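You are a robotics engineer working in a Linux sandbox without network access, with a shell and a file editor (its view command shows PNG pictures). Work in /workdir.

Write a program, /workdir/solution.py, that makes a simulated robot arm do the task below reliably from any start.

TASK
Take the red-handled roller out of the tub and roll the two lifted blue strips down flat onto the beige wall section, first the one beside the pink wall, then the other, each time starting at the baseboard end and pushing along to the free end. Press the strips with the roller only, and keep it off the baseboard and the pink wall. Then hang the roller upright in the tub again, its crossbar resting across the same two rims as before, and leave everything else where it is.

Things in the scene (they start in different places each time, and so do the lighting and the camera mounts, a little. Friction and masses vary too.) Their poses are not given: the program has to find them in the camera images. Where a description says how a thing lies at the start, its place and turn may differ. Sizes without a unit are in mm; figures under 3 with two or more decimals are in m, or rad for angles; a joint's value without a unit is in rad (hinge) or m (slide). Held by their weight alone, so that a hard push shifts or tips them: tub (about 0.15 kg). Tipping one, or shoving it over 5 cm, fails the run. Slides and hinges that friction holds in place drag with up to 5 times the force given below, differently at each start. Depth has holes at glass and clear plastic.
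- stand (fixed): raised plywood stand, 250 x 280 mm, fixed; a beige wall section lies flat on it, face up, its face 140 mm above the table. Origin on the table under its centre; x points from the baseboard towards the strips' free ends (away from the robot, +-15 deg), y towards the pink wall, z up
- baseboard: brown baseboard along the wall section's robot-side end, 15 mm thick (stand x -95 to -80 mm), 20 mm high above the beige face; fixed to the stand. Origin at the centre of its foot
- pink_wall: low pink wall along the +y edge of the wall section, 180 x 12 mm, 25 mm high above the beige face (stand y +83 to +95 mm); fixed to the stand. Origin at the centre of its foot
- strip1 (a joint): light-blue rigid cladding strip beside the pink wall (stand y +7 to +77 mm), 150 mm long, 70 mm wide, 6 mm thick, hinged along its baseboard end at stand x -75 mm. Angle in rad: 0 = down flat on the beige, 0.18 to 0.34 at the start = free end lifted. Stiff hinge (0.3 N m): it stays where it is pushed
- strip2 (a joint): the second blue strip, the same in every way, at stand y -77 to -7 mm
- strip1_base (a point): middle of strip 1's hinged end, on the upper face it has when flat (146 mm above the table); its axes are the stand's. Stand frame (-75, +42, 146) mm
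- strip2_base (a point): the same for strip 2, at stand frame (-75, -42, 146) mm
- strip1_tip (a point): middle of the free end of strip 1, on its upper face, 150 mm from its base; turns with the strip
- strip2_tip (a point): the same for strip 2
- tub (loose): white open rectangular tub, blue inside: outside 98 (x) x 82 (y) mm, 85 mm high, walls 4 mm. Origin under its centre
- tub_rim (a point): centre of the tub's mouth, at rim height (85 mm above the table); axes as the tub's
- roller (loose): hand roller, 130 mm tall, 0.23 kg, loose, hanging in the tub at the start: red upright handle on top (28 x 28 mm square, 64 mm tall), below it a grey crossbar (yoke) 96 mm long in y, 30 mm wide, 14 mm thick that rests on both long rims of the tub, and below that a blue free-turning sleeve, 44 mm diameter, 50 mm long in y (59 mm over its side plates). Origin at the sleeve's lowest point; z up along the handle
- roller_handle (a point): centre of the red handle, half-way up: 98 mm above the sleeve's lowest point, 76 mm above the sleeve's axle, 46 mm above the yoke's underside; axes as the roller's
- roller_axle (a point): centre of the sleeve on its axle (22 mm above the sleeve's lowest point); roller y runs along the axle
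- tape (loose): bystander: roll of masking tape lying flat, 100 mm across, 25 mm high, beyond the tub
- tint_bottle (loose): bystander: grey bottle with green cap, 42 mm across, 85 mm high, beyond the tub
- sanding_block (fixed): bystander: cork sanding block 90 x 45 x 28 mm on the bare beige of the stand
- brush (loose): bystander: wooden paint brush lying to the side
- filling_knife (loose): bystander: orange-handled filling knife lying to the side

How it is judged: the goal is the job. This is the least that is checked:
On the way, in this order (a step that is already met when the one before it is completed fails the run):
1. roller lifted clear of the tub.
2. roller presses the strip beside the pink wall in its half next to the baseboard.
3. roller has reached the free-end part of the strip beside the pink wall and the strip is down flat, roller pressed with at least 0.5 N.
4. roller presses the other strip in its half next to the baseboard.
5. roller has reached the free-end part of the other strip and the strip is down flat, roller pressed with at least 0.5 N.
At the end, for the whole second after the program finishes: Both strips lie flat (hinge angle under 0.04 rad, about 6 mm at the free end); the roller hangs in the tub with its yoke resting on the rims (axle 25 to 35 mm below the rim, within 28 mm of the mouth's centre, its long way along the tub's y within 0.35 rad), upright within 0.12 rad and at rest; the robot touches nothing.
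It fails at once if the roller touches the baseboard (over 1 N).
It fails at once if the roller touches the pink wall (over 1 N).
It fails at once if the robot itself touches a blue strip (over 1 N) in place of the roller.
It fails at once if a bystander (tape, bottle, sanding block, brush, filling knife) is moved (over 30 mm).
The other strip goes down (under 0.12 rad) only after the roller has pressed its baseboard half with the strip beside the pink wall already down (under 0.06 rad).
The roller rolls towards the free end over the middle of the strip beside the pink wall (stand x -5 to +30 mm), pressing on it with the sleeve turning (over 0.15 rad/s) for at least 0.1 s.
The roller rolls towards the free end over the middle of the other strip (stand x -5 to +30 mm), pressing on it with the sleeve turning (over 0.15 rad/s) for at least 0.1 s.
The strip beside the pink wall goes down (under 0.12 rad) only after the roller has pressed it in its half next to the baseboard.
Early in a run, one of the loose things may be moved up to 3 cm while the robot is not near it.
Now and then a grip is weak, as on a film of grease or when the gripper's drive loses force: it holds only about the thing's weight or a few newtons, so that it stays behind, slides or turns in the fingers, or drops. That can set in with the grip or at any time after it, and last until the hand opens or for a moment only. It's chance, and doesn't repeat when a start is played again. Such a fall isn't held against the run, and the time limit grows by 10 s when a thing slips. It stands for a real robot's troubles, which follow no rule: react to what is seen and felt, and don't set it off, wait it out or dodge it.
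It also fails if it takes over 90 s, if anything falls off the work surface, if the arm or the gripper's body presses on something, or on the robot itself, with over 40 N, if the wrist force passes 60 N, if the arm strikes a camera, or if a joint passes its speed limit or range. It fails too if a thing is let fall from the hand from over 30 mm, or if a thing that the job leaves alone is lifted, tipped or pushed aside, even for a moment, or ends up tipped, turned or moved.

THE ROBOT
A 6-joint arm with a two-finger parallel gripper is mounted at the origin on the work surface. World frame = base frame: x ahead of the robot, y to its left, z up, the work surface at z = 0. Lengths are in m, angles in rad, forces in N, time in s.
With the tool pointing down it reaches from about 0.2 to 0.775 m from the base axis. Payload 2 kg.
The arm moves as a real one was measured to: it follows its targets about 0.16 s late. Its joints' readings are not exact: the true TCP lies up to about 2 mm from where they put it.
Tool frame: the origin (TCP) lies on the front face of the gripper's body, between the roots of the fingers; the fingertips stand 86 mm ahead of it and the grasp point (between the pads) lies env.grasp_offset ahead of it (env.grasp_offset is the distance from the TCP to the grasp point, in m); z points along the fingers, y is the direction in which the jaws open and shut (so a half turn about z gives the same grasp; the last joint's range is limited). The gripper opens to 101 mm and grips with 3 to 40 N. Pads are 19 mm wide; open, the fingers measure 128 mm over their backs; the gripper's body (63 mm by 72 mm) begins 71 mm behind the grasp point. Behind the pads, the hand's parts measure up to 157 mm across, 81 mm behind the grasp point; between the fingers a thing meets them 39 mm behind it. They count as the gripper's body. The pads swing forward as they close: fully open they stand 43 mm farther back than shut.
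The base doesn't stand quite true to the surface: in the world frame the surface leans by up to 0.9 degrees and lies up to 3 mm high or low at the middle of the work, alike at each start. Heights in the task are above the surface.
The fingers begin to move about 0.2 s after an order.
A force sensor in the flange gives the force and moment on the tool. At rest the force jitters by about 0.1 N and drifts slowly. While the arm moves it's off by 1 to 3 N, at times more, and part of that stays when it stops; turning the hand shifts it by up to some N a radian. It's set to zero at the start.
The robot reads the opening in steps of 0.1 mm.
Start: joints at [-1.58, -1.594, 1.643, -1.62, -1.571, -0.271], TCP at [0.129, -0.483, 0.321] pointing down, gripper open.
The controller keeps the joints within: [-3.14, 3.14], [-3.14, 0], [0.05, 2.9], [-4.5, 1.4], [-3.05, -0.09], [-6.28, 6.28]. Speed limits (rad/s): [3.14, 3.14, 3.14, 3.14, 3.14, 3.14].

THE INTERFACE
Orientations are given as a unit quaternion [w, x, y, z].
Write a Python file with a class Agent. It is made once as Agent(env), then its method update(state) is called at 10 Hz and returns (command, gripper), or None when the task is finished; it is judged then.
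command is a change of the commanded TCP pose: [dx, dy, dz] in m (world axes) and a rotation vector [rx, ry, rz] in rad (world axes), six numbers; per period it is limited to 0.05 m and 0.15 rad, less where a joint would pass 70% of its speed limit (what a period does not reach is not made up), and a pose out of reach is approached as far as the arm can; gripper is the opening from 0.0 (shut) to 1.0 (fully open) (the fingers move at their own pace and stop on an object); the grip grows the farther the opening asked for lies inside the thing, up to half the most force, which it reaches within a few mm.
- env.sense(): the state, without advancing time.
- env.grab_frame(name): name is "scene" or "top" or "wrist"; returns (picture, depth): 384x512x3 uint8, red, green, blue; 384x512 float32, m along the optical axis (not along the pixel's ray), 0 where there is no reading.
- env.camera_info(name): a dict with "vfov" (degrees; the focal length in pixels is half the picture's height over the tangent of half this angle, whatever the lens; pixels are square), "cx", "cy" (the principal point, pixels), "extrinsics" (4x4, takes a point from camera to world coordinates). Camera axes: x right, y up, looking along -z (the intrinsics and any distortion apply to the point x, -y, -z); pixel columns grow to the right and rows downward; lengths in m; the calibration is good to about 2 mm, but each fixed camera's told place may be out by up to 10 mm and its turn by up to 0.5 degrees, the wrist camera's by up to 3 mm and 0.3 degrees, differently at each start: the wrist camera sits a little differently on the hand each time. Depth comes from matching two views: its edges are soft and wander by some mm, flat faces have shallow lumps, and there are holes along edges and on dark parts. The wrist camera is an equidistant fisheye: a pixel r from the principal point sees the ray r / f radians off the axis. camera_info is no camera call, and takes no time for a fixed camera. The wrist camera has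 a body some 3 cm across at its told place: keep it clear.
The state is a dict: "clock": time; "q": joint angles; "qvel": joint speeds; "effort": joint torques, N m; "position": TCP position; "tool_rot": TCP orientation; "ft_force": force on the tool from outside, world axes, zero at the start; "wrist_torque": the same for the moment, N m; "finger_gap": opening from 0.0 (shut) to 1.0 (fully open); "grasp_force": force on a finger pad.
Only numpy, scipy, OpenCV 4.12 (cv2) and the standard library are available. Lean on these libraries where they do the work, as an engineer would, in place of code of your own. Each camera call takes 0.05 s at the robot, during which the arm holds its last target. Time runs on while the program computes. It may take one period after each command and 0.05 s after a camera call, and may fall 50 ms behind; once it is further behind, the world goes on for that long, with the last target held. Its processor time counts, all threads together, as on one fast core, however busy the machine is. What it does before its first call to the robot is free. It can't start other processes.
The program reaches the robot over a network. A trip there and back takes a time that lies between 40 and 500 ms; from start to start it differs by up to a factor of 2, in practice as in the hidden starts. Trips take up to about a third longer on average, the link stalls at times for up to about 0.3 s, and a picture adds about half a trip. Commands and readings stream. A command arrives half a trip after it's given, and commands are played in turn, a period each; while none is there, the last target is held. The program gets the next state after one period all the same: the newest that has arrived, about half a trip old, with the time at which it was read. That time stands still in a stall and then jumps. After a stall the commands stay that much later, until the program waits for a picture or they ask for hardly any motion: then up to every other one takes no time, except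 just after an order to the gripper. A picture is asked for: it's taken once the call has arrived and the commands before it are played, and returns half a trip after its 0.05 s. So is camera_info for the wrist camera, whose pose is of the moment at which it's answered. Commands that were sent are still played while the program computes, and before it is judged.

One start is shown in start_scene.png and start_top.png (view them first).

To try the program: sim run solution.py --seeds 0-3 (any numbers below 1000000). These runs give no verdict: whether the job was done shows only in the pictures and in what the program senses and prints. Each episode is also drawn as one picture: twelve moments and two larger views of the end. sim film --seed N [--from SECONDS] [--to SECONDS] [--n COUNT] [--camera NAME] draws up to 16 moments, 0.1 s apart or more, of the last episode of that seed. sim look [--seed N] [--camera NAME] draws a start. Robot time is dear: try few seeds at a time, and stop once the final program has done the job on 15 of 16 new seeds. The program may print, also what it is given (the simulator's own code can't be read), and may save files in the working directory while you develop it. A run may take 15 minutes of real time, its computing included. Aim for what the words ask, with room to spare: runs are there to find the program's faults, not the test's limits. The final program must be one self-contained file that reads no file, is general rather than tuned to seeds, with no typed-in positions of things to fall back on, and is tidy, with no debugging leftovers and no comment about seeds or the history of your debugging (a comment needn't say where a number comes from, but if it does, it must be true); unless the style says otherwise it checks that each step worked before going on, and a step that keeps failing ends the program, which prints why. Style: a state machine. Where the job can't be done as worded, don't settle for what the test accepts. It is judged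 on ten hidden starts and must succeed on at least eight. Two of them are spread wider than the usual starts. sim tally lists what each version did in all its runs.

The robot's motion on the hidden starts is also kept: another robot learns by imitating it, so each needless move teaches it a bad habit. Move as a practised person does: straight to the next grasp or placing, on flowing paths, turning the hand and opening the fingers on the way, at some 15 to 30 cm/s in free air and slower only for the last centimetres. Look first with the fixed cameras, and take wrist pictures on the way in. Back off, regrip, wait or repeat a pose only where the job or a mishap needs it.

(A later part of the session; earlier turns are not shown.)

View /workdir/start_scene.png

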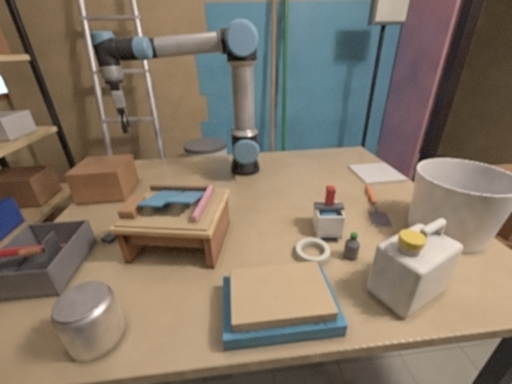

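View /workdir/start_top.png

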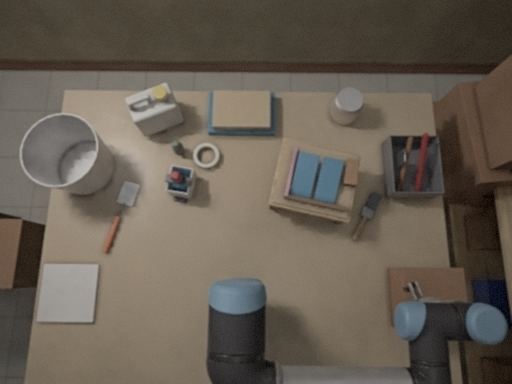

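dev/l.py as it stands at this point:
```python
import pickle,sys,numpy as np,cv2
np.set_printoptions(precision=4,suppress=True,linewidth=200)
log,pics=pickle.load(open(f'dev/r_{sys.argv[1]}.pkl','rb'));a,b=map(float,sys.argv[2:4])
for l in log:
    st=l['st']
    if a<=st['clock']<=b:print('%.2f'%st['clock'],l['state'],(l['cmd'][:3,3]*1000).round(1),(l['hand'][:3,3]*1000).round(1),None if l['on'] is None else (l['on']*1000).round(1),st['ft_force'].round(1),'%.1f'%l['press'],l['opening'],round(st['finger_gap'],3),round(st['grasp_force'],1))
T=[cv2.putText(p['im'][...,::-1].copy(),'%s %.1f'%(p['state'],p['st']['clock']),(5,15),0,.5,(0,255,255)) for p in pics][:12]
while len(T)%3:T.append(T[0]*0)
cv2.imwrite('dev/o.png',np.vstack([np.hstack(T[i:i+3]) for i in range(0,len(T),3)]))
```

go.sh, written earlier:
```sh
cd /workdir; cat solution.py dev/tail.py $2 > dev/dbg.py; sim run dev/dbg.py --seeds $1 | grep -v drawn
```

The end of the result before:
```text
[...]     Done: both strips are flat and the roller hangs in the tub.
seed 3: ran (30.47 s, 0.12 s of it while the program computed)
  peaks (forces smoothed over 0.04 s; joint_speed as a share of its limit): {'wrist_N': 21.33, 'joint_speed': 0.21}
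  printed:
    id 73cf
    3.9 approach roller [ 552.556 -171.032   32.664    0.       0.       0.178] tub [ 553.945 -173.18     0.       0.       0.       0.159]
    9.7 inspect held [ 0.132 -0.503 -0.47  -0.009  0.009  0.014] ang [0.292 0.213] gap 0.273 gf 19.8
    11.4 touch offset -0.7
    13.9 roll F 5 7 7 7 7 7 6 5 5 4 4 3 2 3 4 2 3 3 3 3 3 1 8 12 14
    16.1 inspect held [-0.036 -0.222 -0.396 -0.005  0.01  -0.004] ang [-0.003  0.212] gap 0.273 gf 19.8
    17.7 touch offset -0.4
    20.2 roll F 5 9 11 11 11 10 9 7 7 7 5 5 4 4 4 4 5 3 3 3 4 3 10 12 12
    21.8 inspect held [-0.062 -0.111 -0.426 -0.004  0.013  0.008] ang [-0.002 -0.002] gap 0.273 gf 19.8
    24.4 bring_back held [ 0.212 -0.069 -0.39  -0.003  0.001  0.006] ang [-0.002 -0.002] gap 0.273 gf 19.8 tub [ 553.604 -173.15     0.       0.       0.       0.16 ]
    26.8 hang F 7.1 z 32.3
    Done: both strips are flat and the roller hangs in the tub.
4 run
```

View /workdir/pics/film_12_2.png

```bash
cd /workdir; python3 dev/l.py 9112 3.5 33 | cut -c1-140; sh dev/go.sh 4-11 | cut -c1-170
```

```text
The path /workdir/pics/film_12_2.png does not exist. Please provide a valid path.
```

```text
3.52 approach [409.4 150.1 310.1] [367.4  52.5 312.1] None [1.3 0.4 0.9] 0.9 0.65 0.649 0.0
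3.61 approach [410.9 153.5 310. ] [377.3  74.8 311.7] None [-0.4 -0.9  0. ] 0.0 0.65 0.649 0.0
3.71 approach [411.3 154.2 310. ] [387.4  98.1 311.3] None [-0.2 -1.   0.1] 0.1 0.65 0.649 0.0
3.81 approach [411.3 154.2 310. ] [396.2 118.5 310.9] None [-0.6  1.3  0.8] 0.8 0.65 0.649 0.0
3.90 approach [411.3 154.2 310. ] [402.5 133.3 310.5] None [0.1 0.4 0.8] 0.8 0.65 0.649 0.0
3.99 grasp [411.3 156.8 306.6] [411.4 156.8 307.8] None [ 0.9  0.6 -0.1] 0.7 0.65 0.649 0.0
4.67 grasp [410.6 156.5 302. ] [411.4 156.9 307.8] None [ 1.  -0.2  0.9] 0.9 0.65 0.649 0.0
4.77 grasp [409.4 156.  292.8] [411.4 156.9 307.8] None [0.8 0.  0.9] 0.9 0.65 0.649 0.0
4.84 grasp [407.6 155.2 280.1] [411.4 156.9 307.8] None [ 1.  -0.   0.8] 0.8 0.65 0.649 0.0
4.95 grasp [406.  154.5 266.2] [411.4 156.8 307.5] None [ 0.7 -0.1  0.8] 0.8 0.65 0.649 0.0
5.07 grasp [404.8 154.  252.3] [411.1 156.7 305.4] None [ 0.1 -0.4  0. ] 0.0 0.65 0.649 0.0
5.17 grasp [404.3 153.8 238.3] [410.6 156.5 301.1] None [ 0.2 -0.5  0.4] 0.4 0.65 0.649 0.0
5.27 grasp [404.1 153.7 225.2] [409.5 156.  293. ] None [ 0.7 -0.2  0.7] 0.7 0.65 0.649 0.0
5.37 grasp [404.1 153.7 214.4] [408.1 155.4 281.6] None [-0.2  1.1  0.1] 0.1 0.65 0.649 0.0
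5.47 grasp [404.1 153.7 207.1] [406.6 154.7 268.5] None [-0.  -1.1  0.3] 0.3 0.65 0.649 0.0
5.57 grasp [404.1 153.7 203. ] [405.5 154.2 254.8] None [-0.4  0.7  0.8] 0.8 0.65 0.649 0.0
5.67 grasp [404.1 153.7 200.9] [404.8 153.9 241.1] None [ 0.6 -0.7 -0.4] -0.4 0.65 0.649 0.0
5.77 grasp [404.1 153.7 200. ] [404.5 153.8 228.7] None [ 0.4 -1.3  1.4] 1.4 0.65 0.649 0.0
5.87 grasp [404.1 153.7 199.9] [404.3 153.8 218.1] None [-0.2 -1.9  0.3] 0.3 0.65 0.649 0.0
5.94 grasp [404.1 153.7 199.9] [404.2 153.8 211.9] None [-0.1 -0.2  0.1] 0.1 0.0 0.649 0.0
6.07 grasp [404.1 153.7 199.9] [404.1 153.7 205.1] None [-0.4 -0.1  0.4] 0.4 0.0 0.649 0.0
6.16 grasp [404.1 153.7 199.9] [404.1 153.7 202.3] None [0.4 0.  0.4] 0.4 0.0 0.649 0.0
6.25 grasp [404.1 153.7 199.9] [404.1 153.7 200.9] None [ 0.9 -0.8  0.2] 0.2 0.0 0.649 0.0
6.36 grasp [404.1 153.7 199.9] [404.1 153.7 200.1] None [ 0.8 -1.1 -0.2] -0.2 0.0 0.649 0.0
6.47 grasp [404.1 153.7 199.9] [404.1 153.7 199.9] None [ 0.7 -0.9 -0.2] -0.2 0.0 0.621 0.0
6.54 grasp [404.1 153.7 199.9] [404.1 153.7 199.9] None [ 0.8 -1.  -0.1] -0.1 0.0 0.538 0.0
6.65 grasp [404.1 153.7 199.9] [404.1 153.7 199.9] None [ 0.5 -1.  -0.2] -0.2 0.0 0.401 0.0
6.76 carry [404.1 153.7 200.5] [404.3 153.7 200. ] [-193.4  439.3   32.8] [-2.1 -1.4  7.3] 7.3 0.0 0.274 18.0
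6.85 carry [404.1 153.7 203.4] [404.3 153.7 200. ] [-193.4  439.3   32.8] [ 0.9 -1.2  2.8] 2.8 0.0 0.274 17.5
6.97 carry [404.1 153.7 210.2] [404.2 153.7 200. ] [-193.4  439.3   32.8] [ 0.8 -1.1  2.7] 2.7 0.0 0.274 17.5
7.07 carry [404.1 153.7 221.4] [404.3 153.7 200. ] [-193.4  439.3   32.8] [ 1.  -1.2  2.7] 2.7 0.0 0.274 17.5
7.16 carry [404.1 153.7 236.5] [404.2 153.7 200.1] [-193.4  439.3   32.9] [ 1.2 -0.9  0. ] 0.0 0.0 0.274 17.7
7.27 carry [404.2 153.4 254.1] [404.  153.7 200.7] [-193.8  439.1   33.5] [-0.1 -0.6 -2.2] -2.2 0.0 0.274 18.1
7.37 carry [404.4 151.9 273.1] [404.  153.7 203.5] [-193.9  439.1   36.3] [-0.1  0.7 -3.2] -3.2 0.0 0.274 18.1
7.47 carry [405.  148.3 293.5] [404.  153.7 209.5] [-193.9  439.1   42.3] [-0.  -0.2 -3.9] -3.9 0.0 0.274 18.1
7.56 carry [405.9 142.1 315.5] [404.1 153.7 218.6] [-193.8  439.1   51.4] [ 0.1 -0.5 -2.9] -2.9 0.0 0.274 18.1
7.66 carry [407.2 133.1 338.3] [404.2 153.7 232.1] [-193.6  439.1   64.9] [ 1.4 -0.8 -4.1] -4.1 0.0 0.274 18.1
7.77 carry [409.  121.  359.3] [404.4 153.2 249.8] [-193.3  438.8   82.6] [-1.5  0.5 -3.7] -3.7 0.0 0.274 18.1
7.87 carry [411.4 105.  375.6] [404.8 151.7 268.2] [-192.7  437.4  101. ] [-0.9 -0.5 -3.3] -3.3 0.0 0.274 18.1
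7.95 carry [414.4  85.  385.9] [405.2 149.1 284.8] [-191.7  434.9  117.6] [-1.2 -0.6 -3.3] -3.3 0.0 0.274 18.1
8.04 carry [417.9  61.5 390.7] [406.  144.5 304.2] [-189.9  430.5  137. ] [-0.1  1.7 -3. ] -3.0 0.0 0.274 18.1
8.17 carry [421.7  35.7 392.1] [407.6 134.5 331.8] [-186.3  421.1  164.6] [ 0.6 -1.1 -3.3] -3.3 0.0 0.274 18.1
8.25 carry [425.7   9.1 392.2] [409.1 125.1 349.2] [-182.9  412.2  182. ] [ 0.2  1.1 -2.3] -2.3 0.0 0.274 18.1
8.36 carry [429.6 -17.6 392.2] [411.4 109.3 368. ] [-177.3  397.2  200.8] [-1.   0.4 -2.3] -2.3 0.0 0.274 18.1
8.47 carry [433.6 -44.3 392.2] [414.4  89.1 380.9] [-170.3  378.1  213.7] [ 0.9 -1.  -2.2] -2.2 0.0 0.274 18.1
8.54 carry [437.6 -71.  392.2] [416.9  72.7 386.3] [-164.5  362.5  219.1] [ 0.9  0.5 -2.9] -2.9 0.0 0.274 18.1
8.67 carry [441.5 -97.8 392.2] [421.5  42.2 390.5] [-153.8  333.6  223.3] [ 0.6  0.8 -2.5] -2.5 0.0 0.274 18.1
8.75 carry [ 445.5 -124.2  392.1] [424.7  20.6 391.5] [-146.3  313.1  224.3] [ 1.2 -0.4 -4.1] -4.1 0.0 0.274 18.1
8.85 carry [ 449.2 -149.5  391.9] [428.7  -5.8 391.9] [-137.   288.1  224.7] [-1.2 -0.3 -1.8] -1.8 0.0 0.274 18.1
8.97 carry [ 452.7 -172.5  391.1] [433.3 -36.8 392. ] [-126.2  258.7  224.8] [-0.6 -0.6 -3.1] -3.1 0.0 0.274 18.1
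9.07 carry [ 455.6 -192.5  389.7] [437.2 -63.4 392.1] [-116.9  233.4  224.9] [-0.2 -0.8 -3. ] -3.0 0.0 0.274 18.1
9.16 carry [ 458.1 -209.4  387.7] [440.8 -87.9 392.1] [-108.3  210.3  224.9] [-0.  -1.9 -3.6] -3.6 0.0 0.274 18.1
9.26 carry [ 460.3 -224.2  385.2] [ 444.7 -114.2  392.1] [-99.1 185.2 224.9] [ 0.  -0.4 -3.8] -3.8 0.0 0.274 18.1
9.36 carry [ 462.3 -237.5  382.7] [ 448.4 -139.6  391.8] [-90.3 161.1 224.6] [-0.  -0.1 -1.2] -1.2 0.0 0.274 18.1
9.47 carry [ 464.  -248.9  380.4] [ 452.  -164.3  391.1] [-81.8 137.7 223.9] [ 0.2 -0.4 -3.2] -3.2 0.0 0.274 18.1
9.56 carry [ 465.3 -257.3  378.7] [ 454.6 -182.9  390. ] [-75.4 120.  222.8] [-0.  -1.7 -2.1] -2.1 0.0 0.274 18.1
9.67 carry [ 466.  -262.4  377.7] [ 457.4 -202.4  388.1] [-68.7 101.5 220.9] [-0.3 -0.3 -2.5] -2.5 0.0 0.274 18.1
9.77 carry [ 466.3 -264.6  377.3] [ 459.7 -218.1  385.8] [-63.3  86.6 218.6] [-0.9 -1.7 -3.1] -3.1 0.0 0.274 18.1
9.87 carry [ 466.4 -265.1  377.2] [ 461.7 -232.   383.4] [-58.5  73.4 216.2] [-0.8 -0.9 -3.1] -3.1 0.0 0.274 18.1
9.96 inspect [ 466.4 -265.1  377.2] [ 463.2 -243.   381.3] [-54.7  63.  214.1] [-0.7 -2.4 -2.7] -2.7 0.0 0.274 18.1
10.07 inspect [ 466.4 -265.1  377.2] [ 464.7 -253.2  379.3] [-51.2  53.3 212.1] [-0.7 -1.6 -2.1] -2.1 0.0 0.274 18.1
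10.17 touch [ 466.  -265.1  376.1] [ 466.4 -265.   377. ] [-34.6  46.5 211.7] [-0.6 -1.6 -2.6] 0.0 0.0 0.274 18.1
10.82 touch [ 464.3 -265.4  371.8] [ 466.4 -265.   377. ] [-34.6  46.4 211.7] [-0.6 -1.3 -2.9] 0.4 0.0 0.274 18.1
10.92 touch [ 461.2 -265.9  363. ] [ 466.4 -265.   377. ] [-34.6  46.4 211.7] [-0.9 -1.3 -2.8] 0.5 0.0 0.274 18.1
11.02 touch [ 457.5 -266.5  350.9] [ 466.4 -265.   377. ] [-34.6  46.4 211.7] [-1.  -1.3 -2.8] 0.5 0.0 0.274 18.1
11.12 touch [ 454.8 -267.   338.4] [ 466.3 -265.   376.7] [-34.7  46.4 211.4] [-1.  -0.9 -2.3] 1.0 0.0 0.274 18.1
11.22 touch [ 453.7 -267.1  328.2] [ 465.6 -265.2  375. ] [-35.3  46.2 209.7] [-0.7 -0.8 -1.4] 1.8 0.0 0.274 18.1
11.32 touch [ 453.4 -267.2  321.9] [ 464.  -265.5  370.5] [-36.8  45.5 205.2] [-1.3 -2.2 -1.3] 2.0 0.0 0.274 18.1
11.42 touch [ 453.4 -267.2  319.2] [ 461.2 -266.   362.3] [-39.5  44.6 197. ] [ 0.1 -1.1 -1. ] 2.3 0.0 0.274 18.1
11.51 touch [ 453.4 -267.2  318.4] [ 458.4 -266.5  352.3] [-42.2  43.6 187.1] [-0.4 -1.2 -2.3] 1.0 0.0 0.274 18.1
11.61 touch [ 453.4 -267.2  318.2] [ 455.8 -266.9  340.8] [-44.8  42.8 175.6] [-1.1 -0.8 -2.6] 0.6 0.0 0.274 18.1
11.72 touch [ 453.4 -267.2  318.2] [ 454.2 -267.1  330.3] [-46.3  42.4 165.1] [ 0.1 -0.9 -2. ] 1.2 0.0 0.274 18.1
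11.82 touch [ 453.4 -267.2  317.8] [ 453.6 -267.1  323.8] [-47.   42.2 158.5] [-0.3 -1.6 -1.8] 1.5 0.0 0.274 18.1
11.92 touch [ 453.4 -267.2  317.4] [ 453.4 -267.1  320.3] [-47.1  42.2 155. ] [-0.6 -1.5 -1.8] 1.5 0.0 0.274 18.1
12.02 touch [ 453.4 -267.2  317. ] [ 453.4 -267.1  318.8] [-47.2  42.1 153.5] [-0.4 -1.5 -2.1] 1.1 0.0 0.274 18.1
12.12 touch [ 453.4 -267.2  316.6] [ 453.4 -267.1  318.2] [-47.2  42.1 153. ] [-0.1 -1.5 -2.5] 0.7 0.0 0.274 18.1
12.22 touch [ 453.4 -267.2  316.2] [ 453.4 -267.1  318. ] [-47.1  42.1 152.7] [-0.1 -1.6 -1.6] 1.7 0.0 0.274 18.1
12.32 roll [ 454.8 -267.4  316.6] [ 453.4 -267.2  317.8] [-47.1  42.  152.6] [-1.3 -1.1  2.3] 5.6 0.0 0.274 18.5
12.41 roll [ 458.8 -268.1  317.3] [ 453.4 -267.2  317.7] [-47.   42.  152.5] [-2.1 -0.3  5.8] 9.1 0.0 0.274 18.9
12.51 roll [ 464.3 -269.   318.2] [ 453.4 -267.2  317.6] [-47.   41.9 152.4] [-2.5 -0.1  9.1] 12.3 0.0 0.274 19.2
12.62 roll [ 469.7 -270.   319.2] [ 453.4 -267.2  317.4] [-46.9  41.9 152.1] [-2.4 -0.   9.3] 12.5 0.0 0.274 19.2
12.72 roll [ 475.1 -270.9  320.1] [ 453.6 -267.2  317.1] [-46.7  41.9 151.9] [-3.  -0.1  9.3] 12.5 0.0 0.274 19.2
12.82 roll [ 480.5 -271.8  321.1] [ 455.1 -267.4  317.3] [-45.2  42.  152. ] [-3.9  0.6  8.8] 12.1 0.0 0.274 19.2
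12.91 roll [ 485.9 -272.8  322. ] [ 457.7 -267.9  317.6] [-42.5  42.  152.4] [-3.4  0.2  7. ] 10.2 0.0 0.274 19.0
13.01 roll [ 491.4 -273.7  322.9] [ 462.2 -268.7  318.4] [-38.   42.  153.2] [-3.   0.4  5.7] 9.0 0.0 0.274 18.9
13.10 roll [ 496.8 -274.6  323.6] [ 466.9 -269.5  319.2] [-33.2  42.  153.9] [-2.3  0.   5.6] 8.8 0.0 0.274 18.9
13.21 roll [ 502.2 -275.5  323.6] [ 472.7 -270.5  320.1] [-27.4  42.  154.9] [-2.8 -0.4  3.9] 7.2 0.0 0.274 18.8
13.32 roll [ 507.6 -276.5  322.9] [ 478.5 -271.5  321. ] [-21.5  42.  155.8] [-1.9  0.2  3.6] 6.9 0.0 0.274 18.7
13.42 roll [ 513.  -277.4  321.5] [ 484.  -272.4  321.9] [-16.   42.  156.7] [-2.8 -1.3  3. ] 6.2 0.0 0.274 18.7
13.52 roll [ 518.5 -278.3  319.5] [ 489.4 -273.3  322.8] [-10.5  42.  157.6] [-2.7 -0.6  2.9] 6.1 0.0 0.274 18.6
13.62 roll [ 523.9 -279.3  317.2] [ 494.8 -274.3  323.5] [ -5.   42.  158.2] [-1.3 -0.8  2.3] 5.6 0.0 0.274 18.6
13.72 roll [ 529.3 -280.2  314.8] [ 500.2 -275.2  323.6] [  0.5  41.9 158.4] [-2.4 -1.4  1.5] 4.8 0.0 0.274 18.6
13.82 roll [ 534.7 -281.1  312.5] [ 505.7 -276.2  323.1] [  6.1  41.9 157.9] [-1.5 -1.5  1.9] 5.2 0.0 0.274 18.5
13.91 roll [ 540.2 -282.   310.6] [ 510.6 -277.   322. ] [ 11.1  41.9 156.8] [-1.7 -1.1  1.5] 4.7 0.0 0.274 18.5
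14.02 roll [ 545.6 -283.   309.5] [ 516.5 -278.   320.2] [ 17.   41.9 155. ] [-2.5 -2.3  0.8] 4.1 0.0 0.274 18.5
14.09 roll [ 551.  -283.9  309.2] [ 520.6 -278.7  318.6] [ 21.2  41.9 153.4] [-0.5 -1.6  1.7] 5.0 0.0 0.274 18.5
14.22 roll [ 556.2 -284.8  309.1] [ 527.3 -279.9  315.7] [ 28.   41.9 150.5] [-1.7 -0.9  0.4] 3.7 0.0 0.274 18.4
14.32 roll [ 559.7 -285.4  309.1] [ 533.2 -280.9  313.3] [ 34.   41.9 148.1] [-0.8 -0.6  0.5] 3.8 0.0 0.274 18.4
14.42 roll [ 560.9 -285.6  309.1] [ 538.2 -281.8  311.6] [ 39.   41.9 146.3] [-1.  -1.4  2.9] 6.1 0.0 0.274 18.7
14.52 roll [ 560.9 -285.6  309.1] [ 543.8 -282.8  311.1] [ 45.1  41.7 145.9] [-1.5 -0.8 11.6] 14.9 0.0 0.274 19.6
14.61 roll [ 560.9 -285.6  309.1] [ 548.9 -283.7  311. ] [ 50.3  41.6 145.8] [-0.9 -0.  14.8] 18.1 0.0 0.274 19.8
14.72 roll [ 560.9 -285.6  309.1] [ 554.4 -284.6  310.9] [ 56.   41.6 145.7] [-0.6 -0.6 15.2] 18.5 0.0 0.274 19.9
14.82 lift_off [ 560.4 -285.5  310.1] [ 558.2 -285.3  310.9] [ 59.9  41.6 145.7] [-2.  -1.1 16.8] 20.0 0.0 0.274 20.1
14.92 lift_off [ 558.5 -285.2  314.4] [ 560.2 -285.6  310.9] [ 62.   41.5 145.7] [-1.7 -0.8 17.1] 20.4 0.0 0.274 20.1
15.02 lift_off [ 554.8 -284.5  322.9] [ 560.9 -285.7  310.9] [ 62.8  41.5 145.7] [-1.7 -0.6 17.1] 20.4 0.0 0.274 20.1
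15.12 lift_off [ 549.6 -283.7  334.6] [ 561.1 -285.8  310.9] [ 63.   41.5 145.7] [-2.  -0.2 17.1] 20.3 0.0 0.274 20.1
15.22 lift_off [ 543.5 -283.3  346.8] [ 561.1 -285.8  311. ] [ 62.9  41.5 145.8] [-1.2 -0.6 14.3] 17.6 0.0 0.274 19.8
15.32 lift_off [ 535.3 -285.3  356.6] [ 560.4 -285.6  311.5] [ 61.9  41.7 146.3] [-1.1 -1.1  4.5] 7.8 0.0 0.274 18.8
15.42 lift_off [ 524.  -291.1  362.5] [ 558.5 -285.1  313.8] [ 59.5  42.1 148.6] [ 0.4 -1.2 -3. ] 0.3 0.0 0.274 18.1
15.52 lift_off [ 509.6 -300.4  364.8] [ 555.5 -284.6  320.7] [ 56.4  42.1 155.5] [-0.8 -1.3 -3.2] 0.0 0.0 0.274 18.1
15.61 lift_off [ 493.6 -311.5  365.2] [ 551.4 -284.1  330. ] [ 52.3  42.  164.7] [-0.3 -1.3 -3.1] 0.2 0.0 0.274 18.1
15.72 lift_off [ 477.3 -323.1  365.2] [ 545.2 -283.9  342.1] [ 46.2  41.1 176.9] [ 0.2 -1.2 -3.3] 0.0 0.0 0.274 18.1
15.81 lift_off [ 461.9 -334.   365.2] [ 538.2 -285.4  351.3] [ 39.6  38.4 186.1] [-0.   0.3 -2.5] 0.8 0.0 0.274 18.1
15.92 lift_off [ 449.7 -342.6  365.2] [ 527.  -290.3  359. ] [ 29.4  31.6 193.8] [-0.1  0.8 -2.1] 1.2 0.0 0.274 18.1
16.01 lift_off [ 442.4 -347.7  365.2] [ 515.1 -297.5  362.6] [ 18.9  22.6 197.4] [-0.3 -1.8 -2. ] 1.2 0.0 0.274 18.1
16.11 lift_off [ 439.7 -349.7  365.2] [ 500.2 -307.5  364.3] [  5.9  10.2 199.1] [-1.9 -0.8 -2.5] 0.8 0.0 0.274 18.1
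16.22 lift_off [ 439.2 -350.   365.2] [ 483.2 -319.3  364.9] [ -9.   -4.3 199.6] [-0.6 -2.4 -2.3] 1.0 0.0 0.274 18.1
16.32 inspect [ 439.2 -350.   365.2] [ 468. -330.  365.] [-22.1 -17.4 199.8] [-0.6 -0.9 -2.1] 1.1 0.0 0.274 18.1
16.42 inspect [ 439.2 -350.   365.2] [ 455.3 -338.9  365. ] [-33.1 -28.3 199.8] [ 0.1 -1.4 -2.7] 0.6 0.0 0.274 18.1
16.51 touch [ 439.2 -350.   364.1] [ 439.2 -349.9  365. ] [-47.1 -41.9 199.7] [-0.6 -2.2 -2.7] 0.0 0.0 0.274 18.1
17.16 touch [ 439.2 -350.   359.4] [ 439.2 -349.9  365. ] [-47.1 -41.9 199.7] [-0.6 -1.8 -3. ] 0.0 0.0 0.274 18.1
17.26 touch [ 439.1 -350.   350.1] [ 439.2 -349.9  365. ] [-47.1 -42.  199.7] [-0.6 -1.7 -2.9] 0.1 0.0 0.274 18.1
17.35 touch [ 439.1 -350.   338. ] [ 439.2 -349.9  365. ] [-47.2 -41.9 199.7] [-0.4 -1.6 -2.9] 0.1 0.0 0.274 18.1
17.46 touch [ 439.  -350.   327.4] [ 439.2 -350.   364.7] [-47.1 -42.  199.4] [-0.4 -1.5 -3.5] -0.5 0.0 0.274 18.1
17.56 touch [ 439.  -350.   320.7] [ 439.2 -350.   362.8] [-47.1 -42.  197.6] [-0.3 -1.4 -2.2] 0.8 0.0 0.274 18.1
17.66 touch [ 439.  -350.   317.7] [ 439.2 -350.   358. ] [-47.  -42.1 192.7] [-1.1 -1.6 -1.5] 1.5 0.0 0.274 18.1
17.76 touch [ 439.  -350.   316.8] [ 439.2 -350.1  349.5] [-47.  -42.1 184.2] [-1.2 -1.8 -2.4] 0.6 0.0 0.274 18.1
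17.86 touch [ 439.  -350.   316.7] [ 439.1 -350.1  339.4] [-47.  -42.  174.2] [-1.8 -1.1 -1.5] 1.5 0.0 0.274 18.1
17.96 touch [ 439.  -350.   316.7] [ 439.  -350.   329.9] [-47.1 -41.9 164.6] [-0.9 -1.5 -2.3] 0.8 0.0 0.274 18.1
18.06 touch [ 439.  -350.   316.3] [ 439. -350.  323.] [-47.2 -41.8 157.7] [-0.6 -1.5 -1.9] 1.1 0.0 0.274 18.1
18.16 touch [ 439.  -350.   315.9] [ 439.  -350.   319.1] [-47.2 -41.8 153.8] [ 0.1 -1.3 -2.1] 0.9 0.0 0.274 18.1
18.24 touch [ 439.  -350.   315.5] [ 439.  -350.   317.6] [-47.2 -41.8 152.3] [ 0.1 -0.4 -1.3] 1.7 0.0 0.274 18.1
18.36 touch [ 439.  -350.   315.1] [ 439.  -350.   316.7] [-47.2 -41.9 151.4] [-0.7 -0.7 -1.3] 1.7 0.0 0.274 18.1
18.46 touch [ 439.  -350.   314.7] [ 439.  -350.   316.4] [-47.1 -41.9 151.2] [-0.7 -0.6 -1.4] 1.6 0.0 0.274 18.1
18.56 roll [ 440.4 -350.3  315. ] [ 439.  -350.   316.2] [-47.1 -41.9 150.9] [-1.4 -0.3  0.8] 3.8 0.0 0.274 18.4
18.65 roll [ 444.4 -351.   315.6] [ 439.  -350.   316.1] [-47.  -42.  150.8] [-1.9  0.3  4.2] 7.2 0.0 0.274 18.7
18.76 roll [ 449.9 -351.9  316.3] [ 439. -350.  316.] [-47.  -42.1 150.7] [-2.9  1.1  8.1] 11.1 0.0 0.274 19.1
18.85 roll [ 455.3 -352.8  317. ] [ 439.  -350.   315.9] [-46.9 -42.1 150.6] [-2.9  1.7 11.5] 14.5 0.0 0.274 19.4
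< truncated lines 139-175 >
... 61.2 -41.6 199.8] [-1.2 -2.5 -3.3] 0.1 0.0 0.274 18.2
23.15 bring_back [ 531.6 -315.5  366.6] [ 546.4 -368.1  365. ] [ 61.  -41.3 199.7] [-1.2 -2.8 -2.8] 0.5 0.0 0.274 18.2
23.25 bring_back [ 524.5 -290.5  367.2] [ 545.9 -366.5  364.9] [ 60.3 -39.8 199.7] [-0.5 -2.  -2.8] 0.6 0.0 0.274 18.2
23.36 bring_back [ 517.2 -264.5  367.8] [ 544.4 -361.3  365. ] [ 57.9 -34.9 199.8] [-0.2 -1.4 -2.5] 0.9 0.0 0.274 18.2
23.46 bring_back [ 509.9 -238.5  368.4] [ 541.6 -351.1  365.3] [ 53.4 -25.3 200.1] [-0.2 -2.7 -1.9] 1.4 0.0 0.274 18.2
23.55 bring_back [ 502.6 -212.5  369.1] [ 537.6 -336.6  365.7] [ 47.1 -11.7 200.5] [-0.1 -2.6 -2.8] 0.6 0.0 0.274 18.2
23.64 bring_back [ 495.2 -186.5  369.7] [ 532.5 -317.9  366.4] [ 38.9   5.8 201.1] [-0.3 -2.5 -2.5] 0.8 0.0 0.274 18.2
23.73 bring_back [ 487.9 -160.6  370.3] [ 526.6 -296.3  367.1] [ 29.4  26.2 201.8] [ 0.8 -1.6 -1.9] 1.5 0.0 0.274 18.1
23.84 bring_back [ 480.6 -134.6  371. ] [ 519.  -268.9  367.8] [ 17.4  51.8 202.6] [-0.3 -3.3 -1.8] 1.6 0.0 0.274 18.1
23.95 bring_back [ 473.3 -108.6  371.6] [ 511.1 -240.9  368.5] [  4.9  78.1 203.3] [-0.5 -2.6 -2.3] 1.1 0.0 0.274 18.1
24.05 bring_back [466.  -82.6 372.2] [ 503.9 -215.   369.2] [ -6.6 102.4 203.9] [-0.2 -2.8 -2.6] 0.8 0.0 0.274 18.1
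24.14 bring_back [458.7 -56.6 372.9] [ 497.2 -191.1  369.7] [-17.2 124.8 204.5] [ 1.4 -0.4 -1.7] 1.7 0.0 0.274 18.1
24.23 bring_back [451.4 -30.7 373.5] [ 490.7 -168.3  370.3] [-27.4 146.2 205. ] [-0.4 -1.3 -1.8] 1.6 0.0 0.274 18.1
24.35 bring_back [444.   -4.7 374.1] [ 482.4 -138.8  370.9] [-40.5 173.9 205.7] [-1.  -2.6 -2.3] 1.0 0.0 0.274 18.1
24.45 bring_back [436.7  21.3 374.8] [ 475.2 -113.   371.5] [-51.9 198.1 206.3] [-0.5 -1.6 -3. ] 0.4 0.0 0.274 18.1
24.54 bring_back [429.5  47.1 375.2] [468.8 -90.2 372.1] [-62.1 219.4 206.8] [ 0.5 -2.5 -0.7] 2.7 0.0 0.274 18.1
24.65 bring_back [422.6  71.6 374.3] [461.2 -63.  372.7] [-74.2 245.  207.4] [ 1.2 -2.5 -3.1] 0.2 0.0 0.274 18.1
24.75 bring_back [416.4  93.4 370.5] [453.9 -37.2 373.3] [-85.6 269.2 208. ] [-0.6 -0.8 -3.8] -0.4 0.0 0.274 18.1
24.85 bring_back [411.5 111.  362.5] [446.7 -11.3 373.9] [-97.2 293.5 208.6] [ 0.6 -1.  -2.8] 0.6 0.0 0.274 18.1
24.94 bring_back [407.7 124.4 350. ] [440.   12.4 374.4] [-107.7  315.8  209.2] [ 0.7  0.8 -3.8] -0.4 0.0 0.274 18.1
25.05 bring_back [404.9 134.2 334.4] [432.2  40.2 374.7] [-120.1  341.8  209.4] [-0.7 -0.3 -4.2] -0.8 0.0 0.274 18.1
25.15 bring_back [402.9 141.5 318.8] [425.3  64.5 373.7] [-130.9  364.7  208.5] [ 0.6  0.2 -4.2] -0.8 0.0 0.274 18.1
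25.26 bring_back [401.3 147.  306.2] [418.5  88.2 369.8] [-141.5  386.8  204.5] [ 0.8 -0.8 -3.9] -0.6 0.0 0.274 18.1
25.34 bring_back [400.3 150.5 297.9] [414.1 103.5 363.8] [-148.4  401.2  198.6] [-0.6 -2.  -3.3] 0.1 0.0 0.274 18.1
25.45 bring_back [399.8 152.3 293.7] [409.6 119.4 351.9] [-155.6  416.1  186.7] [-0.6 -0.8 -3.4] -0.0 0.0 0.274 18.1
25.55 bring_back [399.7 152.9 292.3] [406.4 130.4 337.9] [-160.7  426.4  172.6] [ 0.1 -0.3 -2. ] 1.4 0.0 0.274 18.1
25.65 bring_back [399.6 153.  292.1] [403.9 138.7 323.3] [-164.5  434.1  158. ] [ 0.4 -0.3 -1.7] 1.7 0.0 0.274 18.1
25.74 bring_back [399.6 153.  292.1] [402.2 144.3 311.5] [-167.2  439.4  146.3] [ 0.7 -0.2 -1.1] 2.3 0.0 0.274 18.2
25.84 bring_back [399.6 153.  292.1] [400.9 148.6 302. ] [-169.3  443.4  136.7] [-0.4 -0.4 -2.9] 0.5 0.0 0.274 18.2
25.96 hang [399.6 153.  290.9] [399.5 153.  291.9] [-170.9  447.6  126.7] [ 0.3 -0.7 -1.8] 0.0 0.0 0.274 18.2
26.52 hang [399.5 153.  286.3] [399.5 153.  291.9] [-170.9  447.6  126.7] [ 0.1 -1.3 -2.4] 0.0 0.0 0.274 18.2
26.62 hang [399.3 152.9 277.5] [399.5 153.  291.9] [-170.9  447.6  126.7] [ 0.1 -1.3 -2.3] 0.1 0.0 0.274 18.2
26.73 hang [399.1 152.8 266.3] [399.5 153.  291.9] [-170.9  447.6  126.7] [-0.3 -1.5 -2.5] -0.1 0.0 0.274 18.2
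26.82 hang [399.1 152.7 255.2] [399.6 153.  291.6] [-170.9  447.6  126.5] [-0.3 -1.2 -1.7] 0.7 0.0 0.274 18.2
26.93 hang [399.  152.7 244.9] [399.6 153.  289.8] [-170.8  447.6  124.6] [-0.5 -0.8 -2.1] 0.3 0.0 0.274 18.2
27.02 hang [399.  152.7 234.9] [399.5 153.  285.8] [-170.9  447.6  120.7] [ 0.  -0.8 -2.9] -0.4 0.0 0.274 18.2
27.12 hang [399.  152.7 225.2] [399.4 152.9 279.2] [-170.9  447.6  114.1] [-0.6 -0.2 -2.6] -0.2 0.0 0.274 18.2
27.22 hang [399.  152.7 216.4] [399.3 152.8 269.5] [-171.   447.6  104.3] [ 0.8  0.2 -3.1] -0.7 0.0 0.274 18.2
27.32 hang [399.  152.7 209.5] [399.2 152.7 258. ] [-171.1  447.6   92.8] [-0.   0.2 -2.6] -0.2 0.0 0.274 18.2
27.43 hang [399.  152.7 204.9] [399.1 152.7 247.6] [-171.2  447.6   82.5] [-1.1 -0.5 -2.1] 0.3 0.0 0.274 18.2
27.52 hang [399.  152.7 202.3] [399.1 152.7 237.5] [-171.2  447.6   72.4] [ 0.1 -0.6 -2.5] -0.1 0.0 0.274 18.2
27.62 hang [399.  152.7 201.2] [399.  152.7 227.9] [-171.2  447.6   62.7] [ 0.4 -0.4 -2.3] 0.1 0.0 0.274 18.2
27.72 hang [399.  152.7 201. ] [399.  152.7 219.8] [-171.3  447.6   54.6] [ 0.1  0.6 -1.8] 0.6 0.0 0.274 18.2
27.82 hang [399.  152.7 201. ] [398.9 152.7 211.9] [-171.4  447.5   46.7] [-0.8 -1.1 -2.8] -0.4 0.0 0.274 18.2
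27.93 hang [399.  152.7 200.6] [398.9 152.7 206.8] [-171.4  447.5   41.6] [-0.1 -0.  -3. ] -0.6 0.0 0.274 18.2
28.02 hang [399.  152.7 200.2] [398.9 152.7 203.7] [-171.4  447.5   38.6] [ 0.9  0.1 -2.6] -0.2 0.0 0.274 18.2
28.12 hang [399.  152.7 199.8] [398.9 152.7 201.8] [-171.4  447.5   36.6] [ 0.5  0.  -2.4] -0.0 0.0 0.274 18.2
28.23 hang [399.  152.7 199.4] [398.9 152.7 201.1] [-171.4  447.5   36. ] [ 0.6 -0.1 -1.7] 0.7 0.0 0.274 18.2
28.32 hang [399.  152.7 199. ] [398.9 152.7 200.8] [-171.4  447.5   35.7] [ 0.2 -0.3 -1.7] 0.7 0.0 0.274 18.2
28.36 hang [399.  152.7 198.6] [398.9 152.7 200.7] [-171.3  447.5   35.6] [ 0.2 -0.2 -1.9] 0.6 0.0 0.274 18.2
28.52 hang [399.  152.7 198.2] [398.9 152.7 200.2] [-171.3  447.5   35. ] [ 0.7 -0.4 -1.6] 0.8 0.0 0.274 18.3
28.62 release [399.  152.7 198.2] [399.  152.7 200. ] None [-0.9 -0.5  4.7] 7.1 0.65 0.274 18.9
28.73 release [399.  152.7 198.2] [399.2 152.7 199.9] None [-1.7 -1.1 10.9] 13.3 0.65 0.274 19.5
28.82 release [399.  152.7 198.2] [399.3 152.7 199.8] None [-2.9 -1.2 16.7] 19.1 0.65 0.274 20.2
28.92 release [399.  152.7 198.2] [399.4 152.7 199.7] None [-4.  -1.2 21.3] 23.7 0.65 0.274 20.6
29.02 release [399.  152.7 198.2] [399.6 152.7 199.6] None [-4.8 -1.3 24.3] 26.7 0.65 0.274 20.8
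29.12 release [399.  152.7 198.2] [399.5 152.7 199.3] None [ 0.7 -0.7 -0.4] 2.0 0.65 0.295 0.0
29.22 release [399.  152.7 199.9] [399.  152.7 198.3] None [ 0.3 -1.2  0.8] 3.2 0.65 0.408 0.0
29.30 release [399.  152.7 206.5] [399.  152.7 198.2] None [-0.2 -1.2  0.8] 3.2 0.65 0.513 0.0
29.43 release [399.  152.7 219.9] [399.  152.7 198.2] None [ 0.1 -0.9  0.7] 3.1 0.65 0.648 0.0
29.52 release [399.  152.7 238.2] [399.  152.7 198.2] None [-0.3 -1.   0.6] 3.0 0.65 0.649 0.0
29.62 release [399.  152.7 256.5] [399.  152.7 198.5] None [-0.3 -1.3  0.3] 2.7 0.65 0.649 0.0
29.72 release [399.  152.7 269.9] [399.  152.7 200.2] None [-0.4 -0.2 -0.3] 2.1 0.65 0.649 0.0
29.82 release [399.  152.7 276.5] [399.  152.7 206.6] None [ 0.  -0.4 -2.2] 0.2 0.65 0.649 0.0
29.93 release [399.  152.7 278.2] [399.1 152.7 218.2] None [-0.4 -2.3 -1.5] 1.0 0.65 0.649 0.0
30.02 release [399.  152.7 278.2] [399.3 152.7 234.1] None [-0.3 -1.7 -1.2] 1.3 0.65 0.649 0.0
30.12 release [399.  152.7 278.2] [399.4 152.7 250.9] None [ 0.5 -1.1 -0.4] 2.0 0.65 0.649 0.0
30.21 release [399.  152.7 278.2] [399.4 152.7 262.5] None [-0.5  0.7 -0.1] 2.3 0.65 0.649 0.0
30.32 release [399.  152.7 278.2] [399.  152.7 278.2] None [ 0.5 -0.5 -0.2] 1.6 0.65 0.649 0.0
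seed 4: ran (28.62 s, 0.28 s of it while the program computed)
  peaks (forces smoothed over 0.04 s; joint_speed as a share of its limit): {'wrist_N': 18.64, 'joint_speed': 0.24}
  printed:
    id 3d75
    4.0 approach roller [497.673  73.384  32.634   0.      0.      0.301] tub [496.484  70.444   0.      0.      0.      0.333]
    9.3 inspect held [ 1.169 -0.989 -0.372 -0.008 -0.009  0.029] ang [0.282 0.269] gap 0.274 gf 18.6
    10.9 touch offset -0.4
    13.2 roll F 5 9 14 17 18 19 18 16 15 14 14 12 11 10 12 9 9 10 8 8 9 10 14
    15.2 inspect held [ 1.353 -1.004 -0.385 -0.008 -0.01   0.019] ang [-0.001  0.271] gap 0.274 gf 18.6
    16.7 touch offset -0.5
    19.0 roll F 5 9 13 15 16 18 20 17 16 15 14 13 11 11 11 10 9 10 9 9 8 10 15
    20.4 inspect held [ 0.863 -0.484 -0.372 -0.003 -0.001  0.028] ang [0.002 0.002] gap 0.274 gf 18.6
    23.1 bring_back held [ 1.398 -0.735 -0.376 -0.004 -0.021  0.026] ang [0.002 0.002] gap 0.274 gf 18.6 tub [495.87   70.252   0.      0.      0.      0.335]
    25.3 hang F 6.2 z 32.5
    Done: both strips are flat and the roller hangs in the tub.
seed 5: ran (31.81 s, 0.26 s of it while the program computed)
  peaks (forces smoothed over 0.04 s; joint_speed as a share of its limit): {'wrist_N': 18.23, 'joint_speed': 0.32}
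  printed:
    id af13
    4.9 approach roller [540.464 299.022  33.181   0.      0.     -0.394] tub [532.693 300.795   0.      0.      0.     -0.369]
    11.6 inspect held [-0.19  -0.191  0.103 -0.     0.013  0.01 ] ang [0.304 0.214] gap 0.274 gf 18.1
    13.1 touch offset 0.1
    15.5 roll F 3 6 10 12 12 11 9 8 8 8 6 6 5 5 5 5 5 5 5 5 4 14 18 18
    17.5 inspect held [ 0.14  -0.144  0.079  0.    -0.001  0.009] ang [-0.001  0.213] gap 0.274 gf 18.1
    18.8 touch offset 0.2
    21.2 roll F 5 8 12 14 14 16 18 19 18 17 15 14 13 13 12 11 11 11 10 9 9 15 17 19
    22.5 inspect held [-0.131 -0.308  0.037 -0.001  0.006  0.004] ang [0.013 0.008] gap 0.274 gf 18.1
    26.5 bring_back held [ 0.271 -0.082  0.116  0.001  0.001 -0.003] ang [0.013 0.008] gap 0.274 gf 18.2 tub [532.809 300.892   0.      0.      0.     -0.369]
    28.5 hang F 6.2 z 33.4
    Done: both strips are flat and the roller hangs in the tub.
seed 6: ran (7.72 s, 0.12 s of it while the program computed)
  peaks (forces smoothed over 0.04 s; joint_speed as a share of its limit): {'wrist_N': 3.43, 'joint_speed': 0.28}
  printed:
    id 3bfa
    3.2 approach roller [ 507.603 -305.907   33.017    0.       0.      -0.138] tub [ 511.136 -306.939    0.       0.       0.      -0.141]
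    6.3 s: the roller left the hand.
    Stopped in RECOVER: lost.
seed 7: ran (31.37 s, 0.18 s of it while the program computed)
  peaks (forces smoothed over 0.04 s; joint_speed as a share of its limit): {'wrist_N': 21.25, 'joint_speed': 0.34}
  printed:
    id b509
    4.8 approach roller [505.709 249.014  33.244   0.      0.     -0.365] tub [507.358 248.686   0.      0.      0.     -0.334]
    11.1 inspect held [ 2.216 -0.145  0.208 -0.001  0.005  0.001] ang [0.326 0.267] gap 0.274 gf 18.4
    12.7 touch offset 0.1
    15.1 roll F 8 12 16 19 22 22 19 18 16 13 13 11 10 9 9 9 9 8 8 7 6 7 13 16 18
    17.3 inspect held [ 1.768  0.247  0.324  0.002  0.008 -0.001] ang [-0.001  0.269] gap 0.274 gf 18.4
    18.5 touch offset 0.4
    20.9 roll F 3 5 8 11 12 12 14 15 15 14 11 11 11 10 10 10 10 10 8 8 9 7 14 16
    22.3 inspect held [ 1.953  0.28   0.236  0.002  0.005 -0.002] ang [0.014 0.009] gap 0.274 gf 18.4
    25.8 bring_back held [ 2.051  0.338  0.364  0.003  0.003 -0.002] ang [0.014 0.009] gap 0.274 gf 18.4 tub [510.373 247.433   0.      0.      0.     -0.333]
    27.8 hang F 6.3 z 33.6
    Done: both strips are flat and the roller hangs in the tub.
seed 8: ran (31.41 s, 0.3 s of it while the program computed)
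  peaks (forces smoothed over 0.04 s; joint_speed as a share of its limit): {'wrist_N': 21.33, 'joint_speed': 0.22}
  printed:
    id 0c39
    4.0 approach roller [ 561.843 -141.859   33.07     0.       0.       0.026] tub [ 558.17  -141.288    0.       0.       0.      -0.   ]
    10.3 inspect held [ 2.141  0.24   0.051  0.    -0.002 -0.006] ang [0.278 0.222] gap 0.274 gf 18.6
    12.0 touch offset -0.3
    14.5 roll F 4 7 9 10 10 9 8 7 7 5 5 4 3 4 4 4 4 3 3 3 4 3 7 15 16
    16.7 inspect held [ 2.367 -0.098 -0.004 -0.003  0.001  0.003] ang [-0.004  0.219] gap 0.274 gf 18.6
    18.4 touch offset -0.3
    20.9 roll F 5 9 12 17 19 20 22 21 19 17 16 15 13 13 11 12 10 11 10 10 9 9 13 16 17
    22.4 inspect held [ 1.795  0.072 -0.115 -0.002  0.003  0.002] ang [0.002 0.001] gap 0.274 gf 18.6
    25.4 bring_back held [ 1.869  0.068  0.057 -0.001  0.008 -0.002] ang [0.002 0.001] gap 0.274 gf 18.6 tub [ 557.234 -140.527    0.       0.       0.       0.052]
    27.6 hang F 4.8 z 33.2
    Done: both strips are flat and the roller hangs in the tub.
seed 9: ran (30.75 s, 0.17 s of it while the program computed)
  peaks (forces smoothed over 0.04 s; joint_speed as a share of its limit): {'wrist_N': 19.72, 'joint_speed': 0.27}
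  printed:
    id 5e9b
    4.7 approach roller [525.819 250.439  32.37    0.      0.      0.211] tub [522.18 247.31   0.     0.     0.     0.21]
    10.4 inspect held [-1.721 -0.405 -0.417 -0.007  0.019  0.058] ang [0.255 0.297] gap 0.274 gf 18.3
    12.1 touch offset -0.7
    14.5 roll F 5 10 15 18 19 19 21 18 17 15 14 13 13 12 11 11 10 10 9 9 9 14 16 17
    16.5 inspect held [-1.182 -0.326 -0.42  -0.006  0.013  0.031] ang [-0.005  0.294] gap 0.274 gf 18.3
    18.1 touch offset -0.9
    20.6 roll F 5 9 13 15 17 17 20 18 16 15 14 11 12 12 10 11 11 9 9 9 8 7 13 15
    22.0 inspect held [-1.308 -0.439 -0.48  -0.008  0.007  0.045] ang [-0. -0.] gap 0.274 gf 18.4
    25.1 bring_back held [-1.599 -0.395 -0.465 -0.008  0.013  0.043] ang [-0. -0.] gap 0.274 gf 18.3 tub [521.722 247.557   0.      0.      0.      0.217]
    27.4 hang F 4.1 z 32.1
    Done: both strips are flat and the roller hangs in the tub.
seed 10: ran (32.82 s, 0.16 s of it while the program computed)
  peaks (forces smoothed over 0.04 s; joint_speed as a share of its limit): {'wrist_N': 21.72, 'joint_speed': 0.3}
  printed:
    id d3e5
    4.5 approach roller [412.296 217.959  32.462   0.      0.      0.414] tub [409.634 214.983   0.      0.      0.      0.39 ]
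    11.3 inspect held [ 2.955 -0.553  0.086 -0.002  0.008 -0.005] ang [0.222 0.206] gap 0.274 gf 18.1
    13.0 touch offset -0.3
    15.5 roll F 5 10 16 18 19 18 16 14 13 12 10 9 8 8 7 7 6 6 5 5 5 5 11 14 16
    17.7 inspect held [ 3.106 -0.649 -0.039 -0.004  0.003 -0.003] ang [-0.     0.208] gap 0.274 gf 18.1
    19.3 touch offset -0.3
    21.7 roll F 7 10 15 18 19 20 21 20 17 17 14 13 13 12 11 10 10 11 10 9 8 8 10 14
    23.2 inspect held [ 2.758  0.102  0.139  0.003  0.006 -0.015] ang [ 0.007 -0.001] gap 0.274 gf 18.1
    27.1 bring_back held [ 2.481 -0.246  0.093  0.     0.016 -0.011] ang [ 0.007 -0.001] gap 0.274 gf 18.2 tub [408.741 213.726   0.      0.      0.      0.396]
    29.3 hang F 4.3 z 32.8
    Done: both strips are flat and the roller hangs in the tub.
seed 11: ran (9.24 s, 0.06 s of it while the program computed)
  peaks (forces smoothed over 0.04 s; joint_speed as a share of its limit): {'wrist_N': 2.55, 'joint_speed': 0.25}
  printed:
    id 682f
    4.3 approach roller [484.381  77.809  32.663   0.      0.      0.232] tub [487.161  77.392   0.      0.      0.      0.22 ]
    7.7 s: the roller left the hand.
    Stopped in RECOVER: lost.
8 run
```

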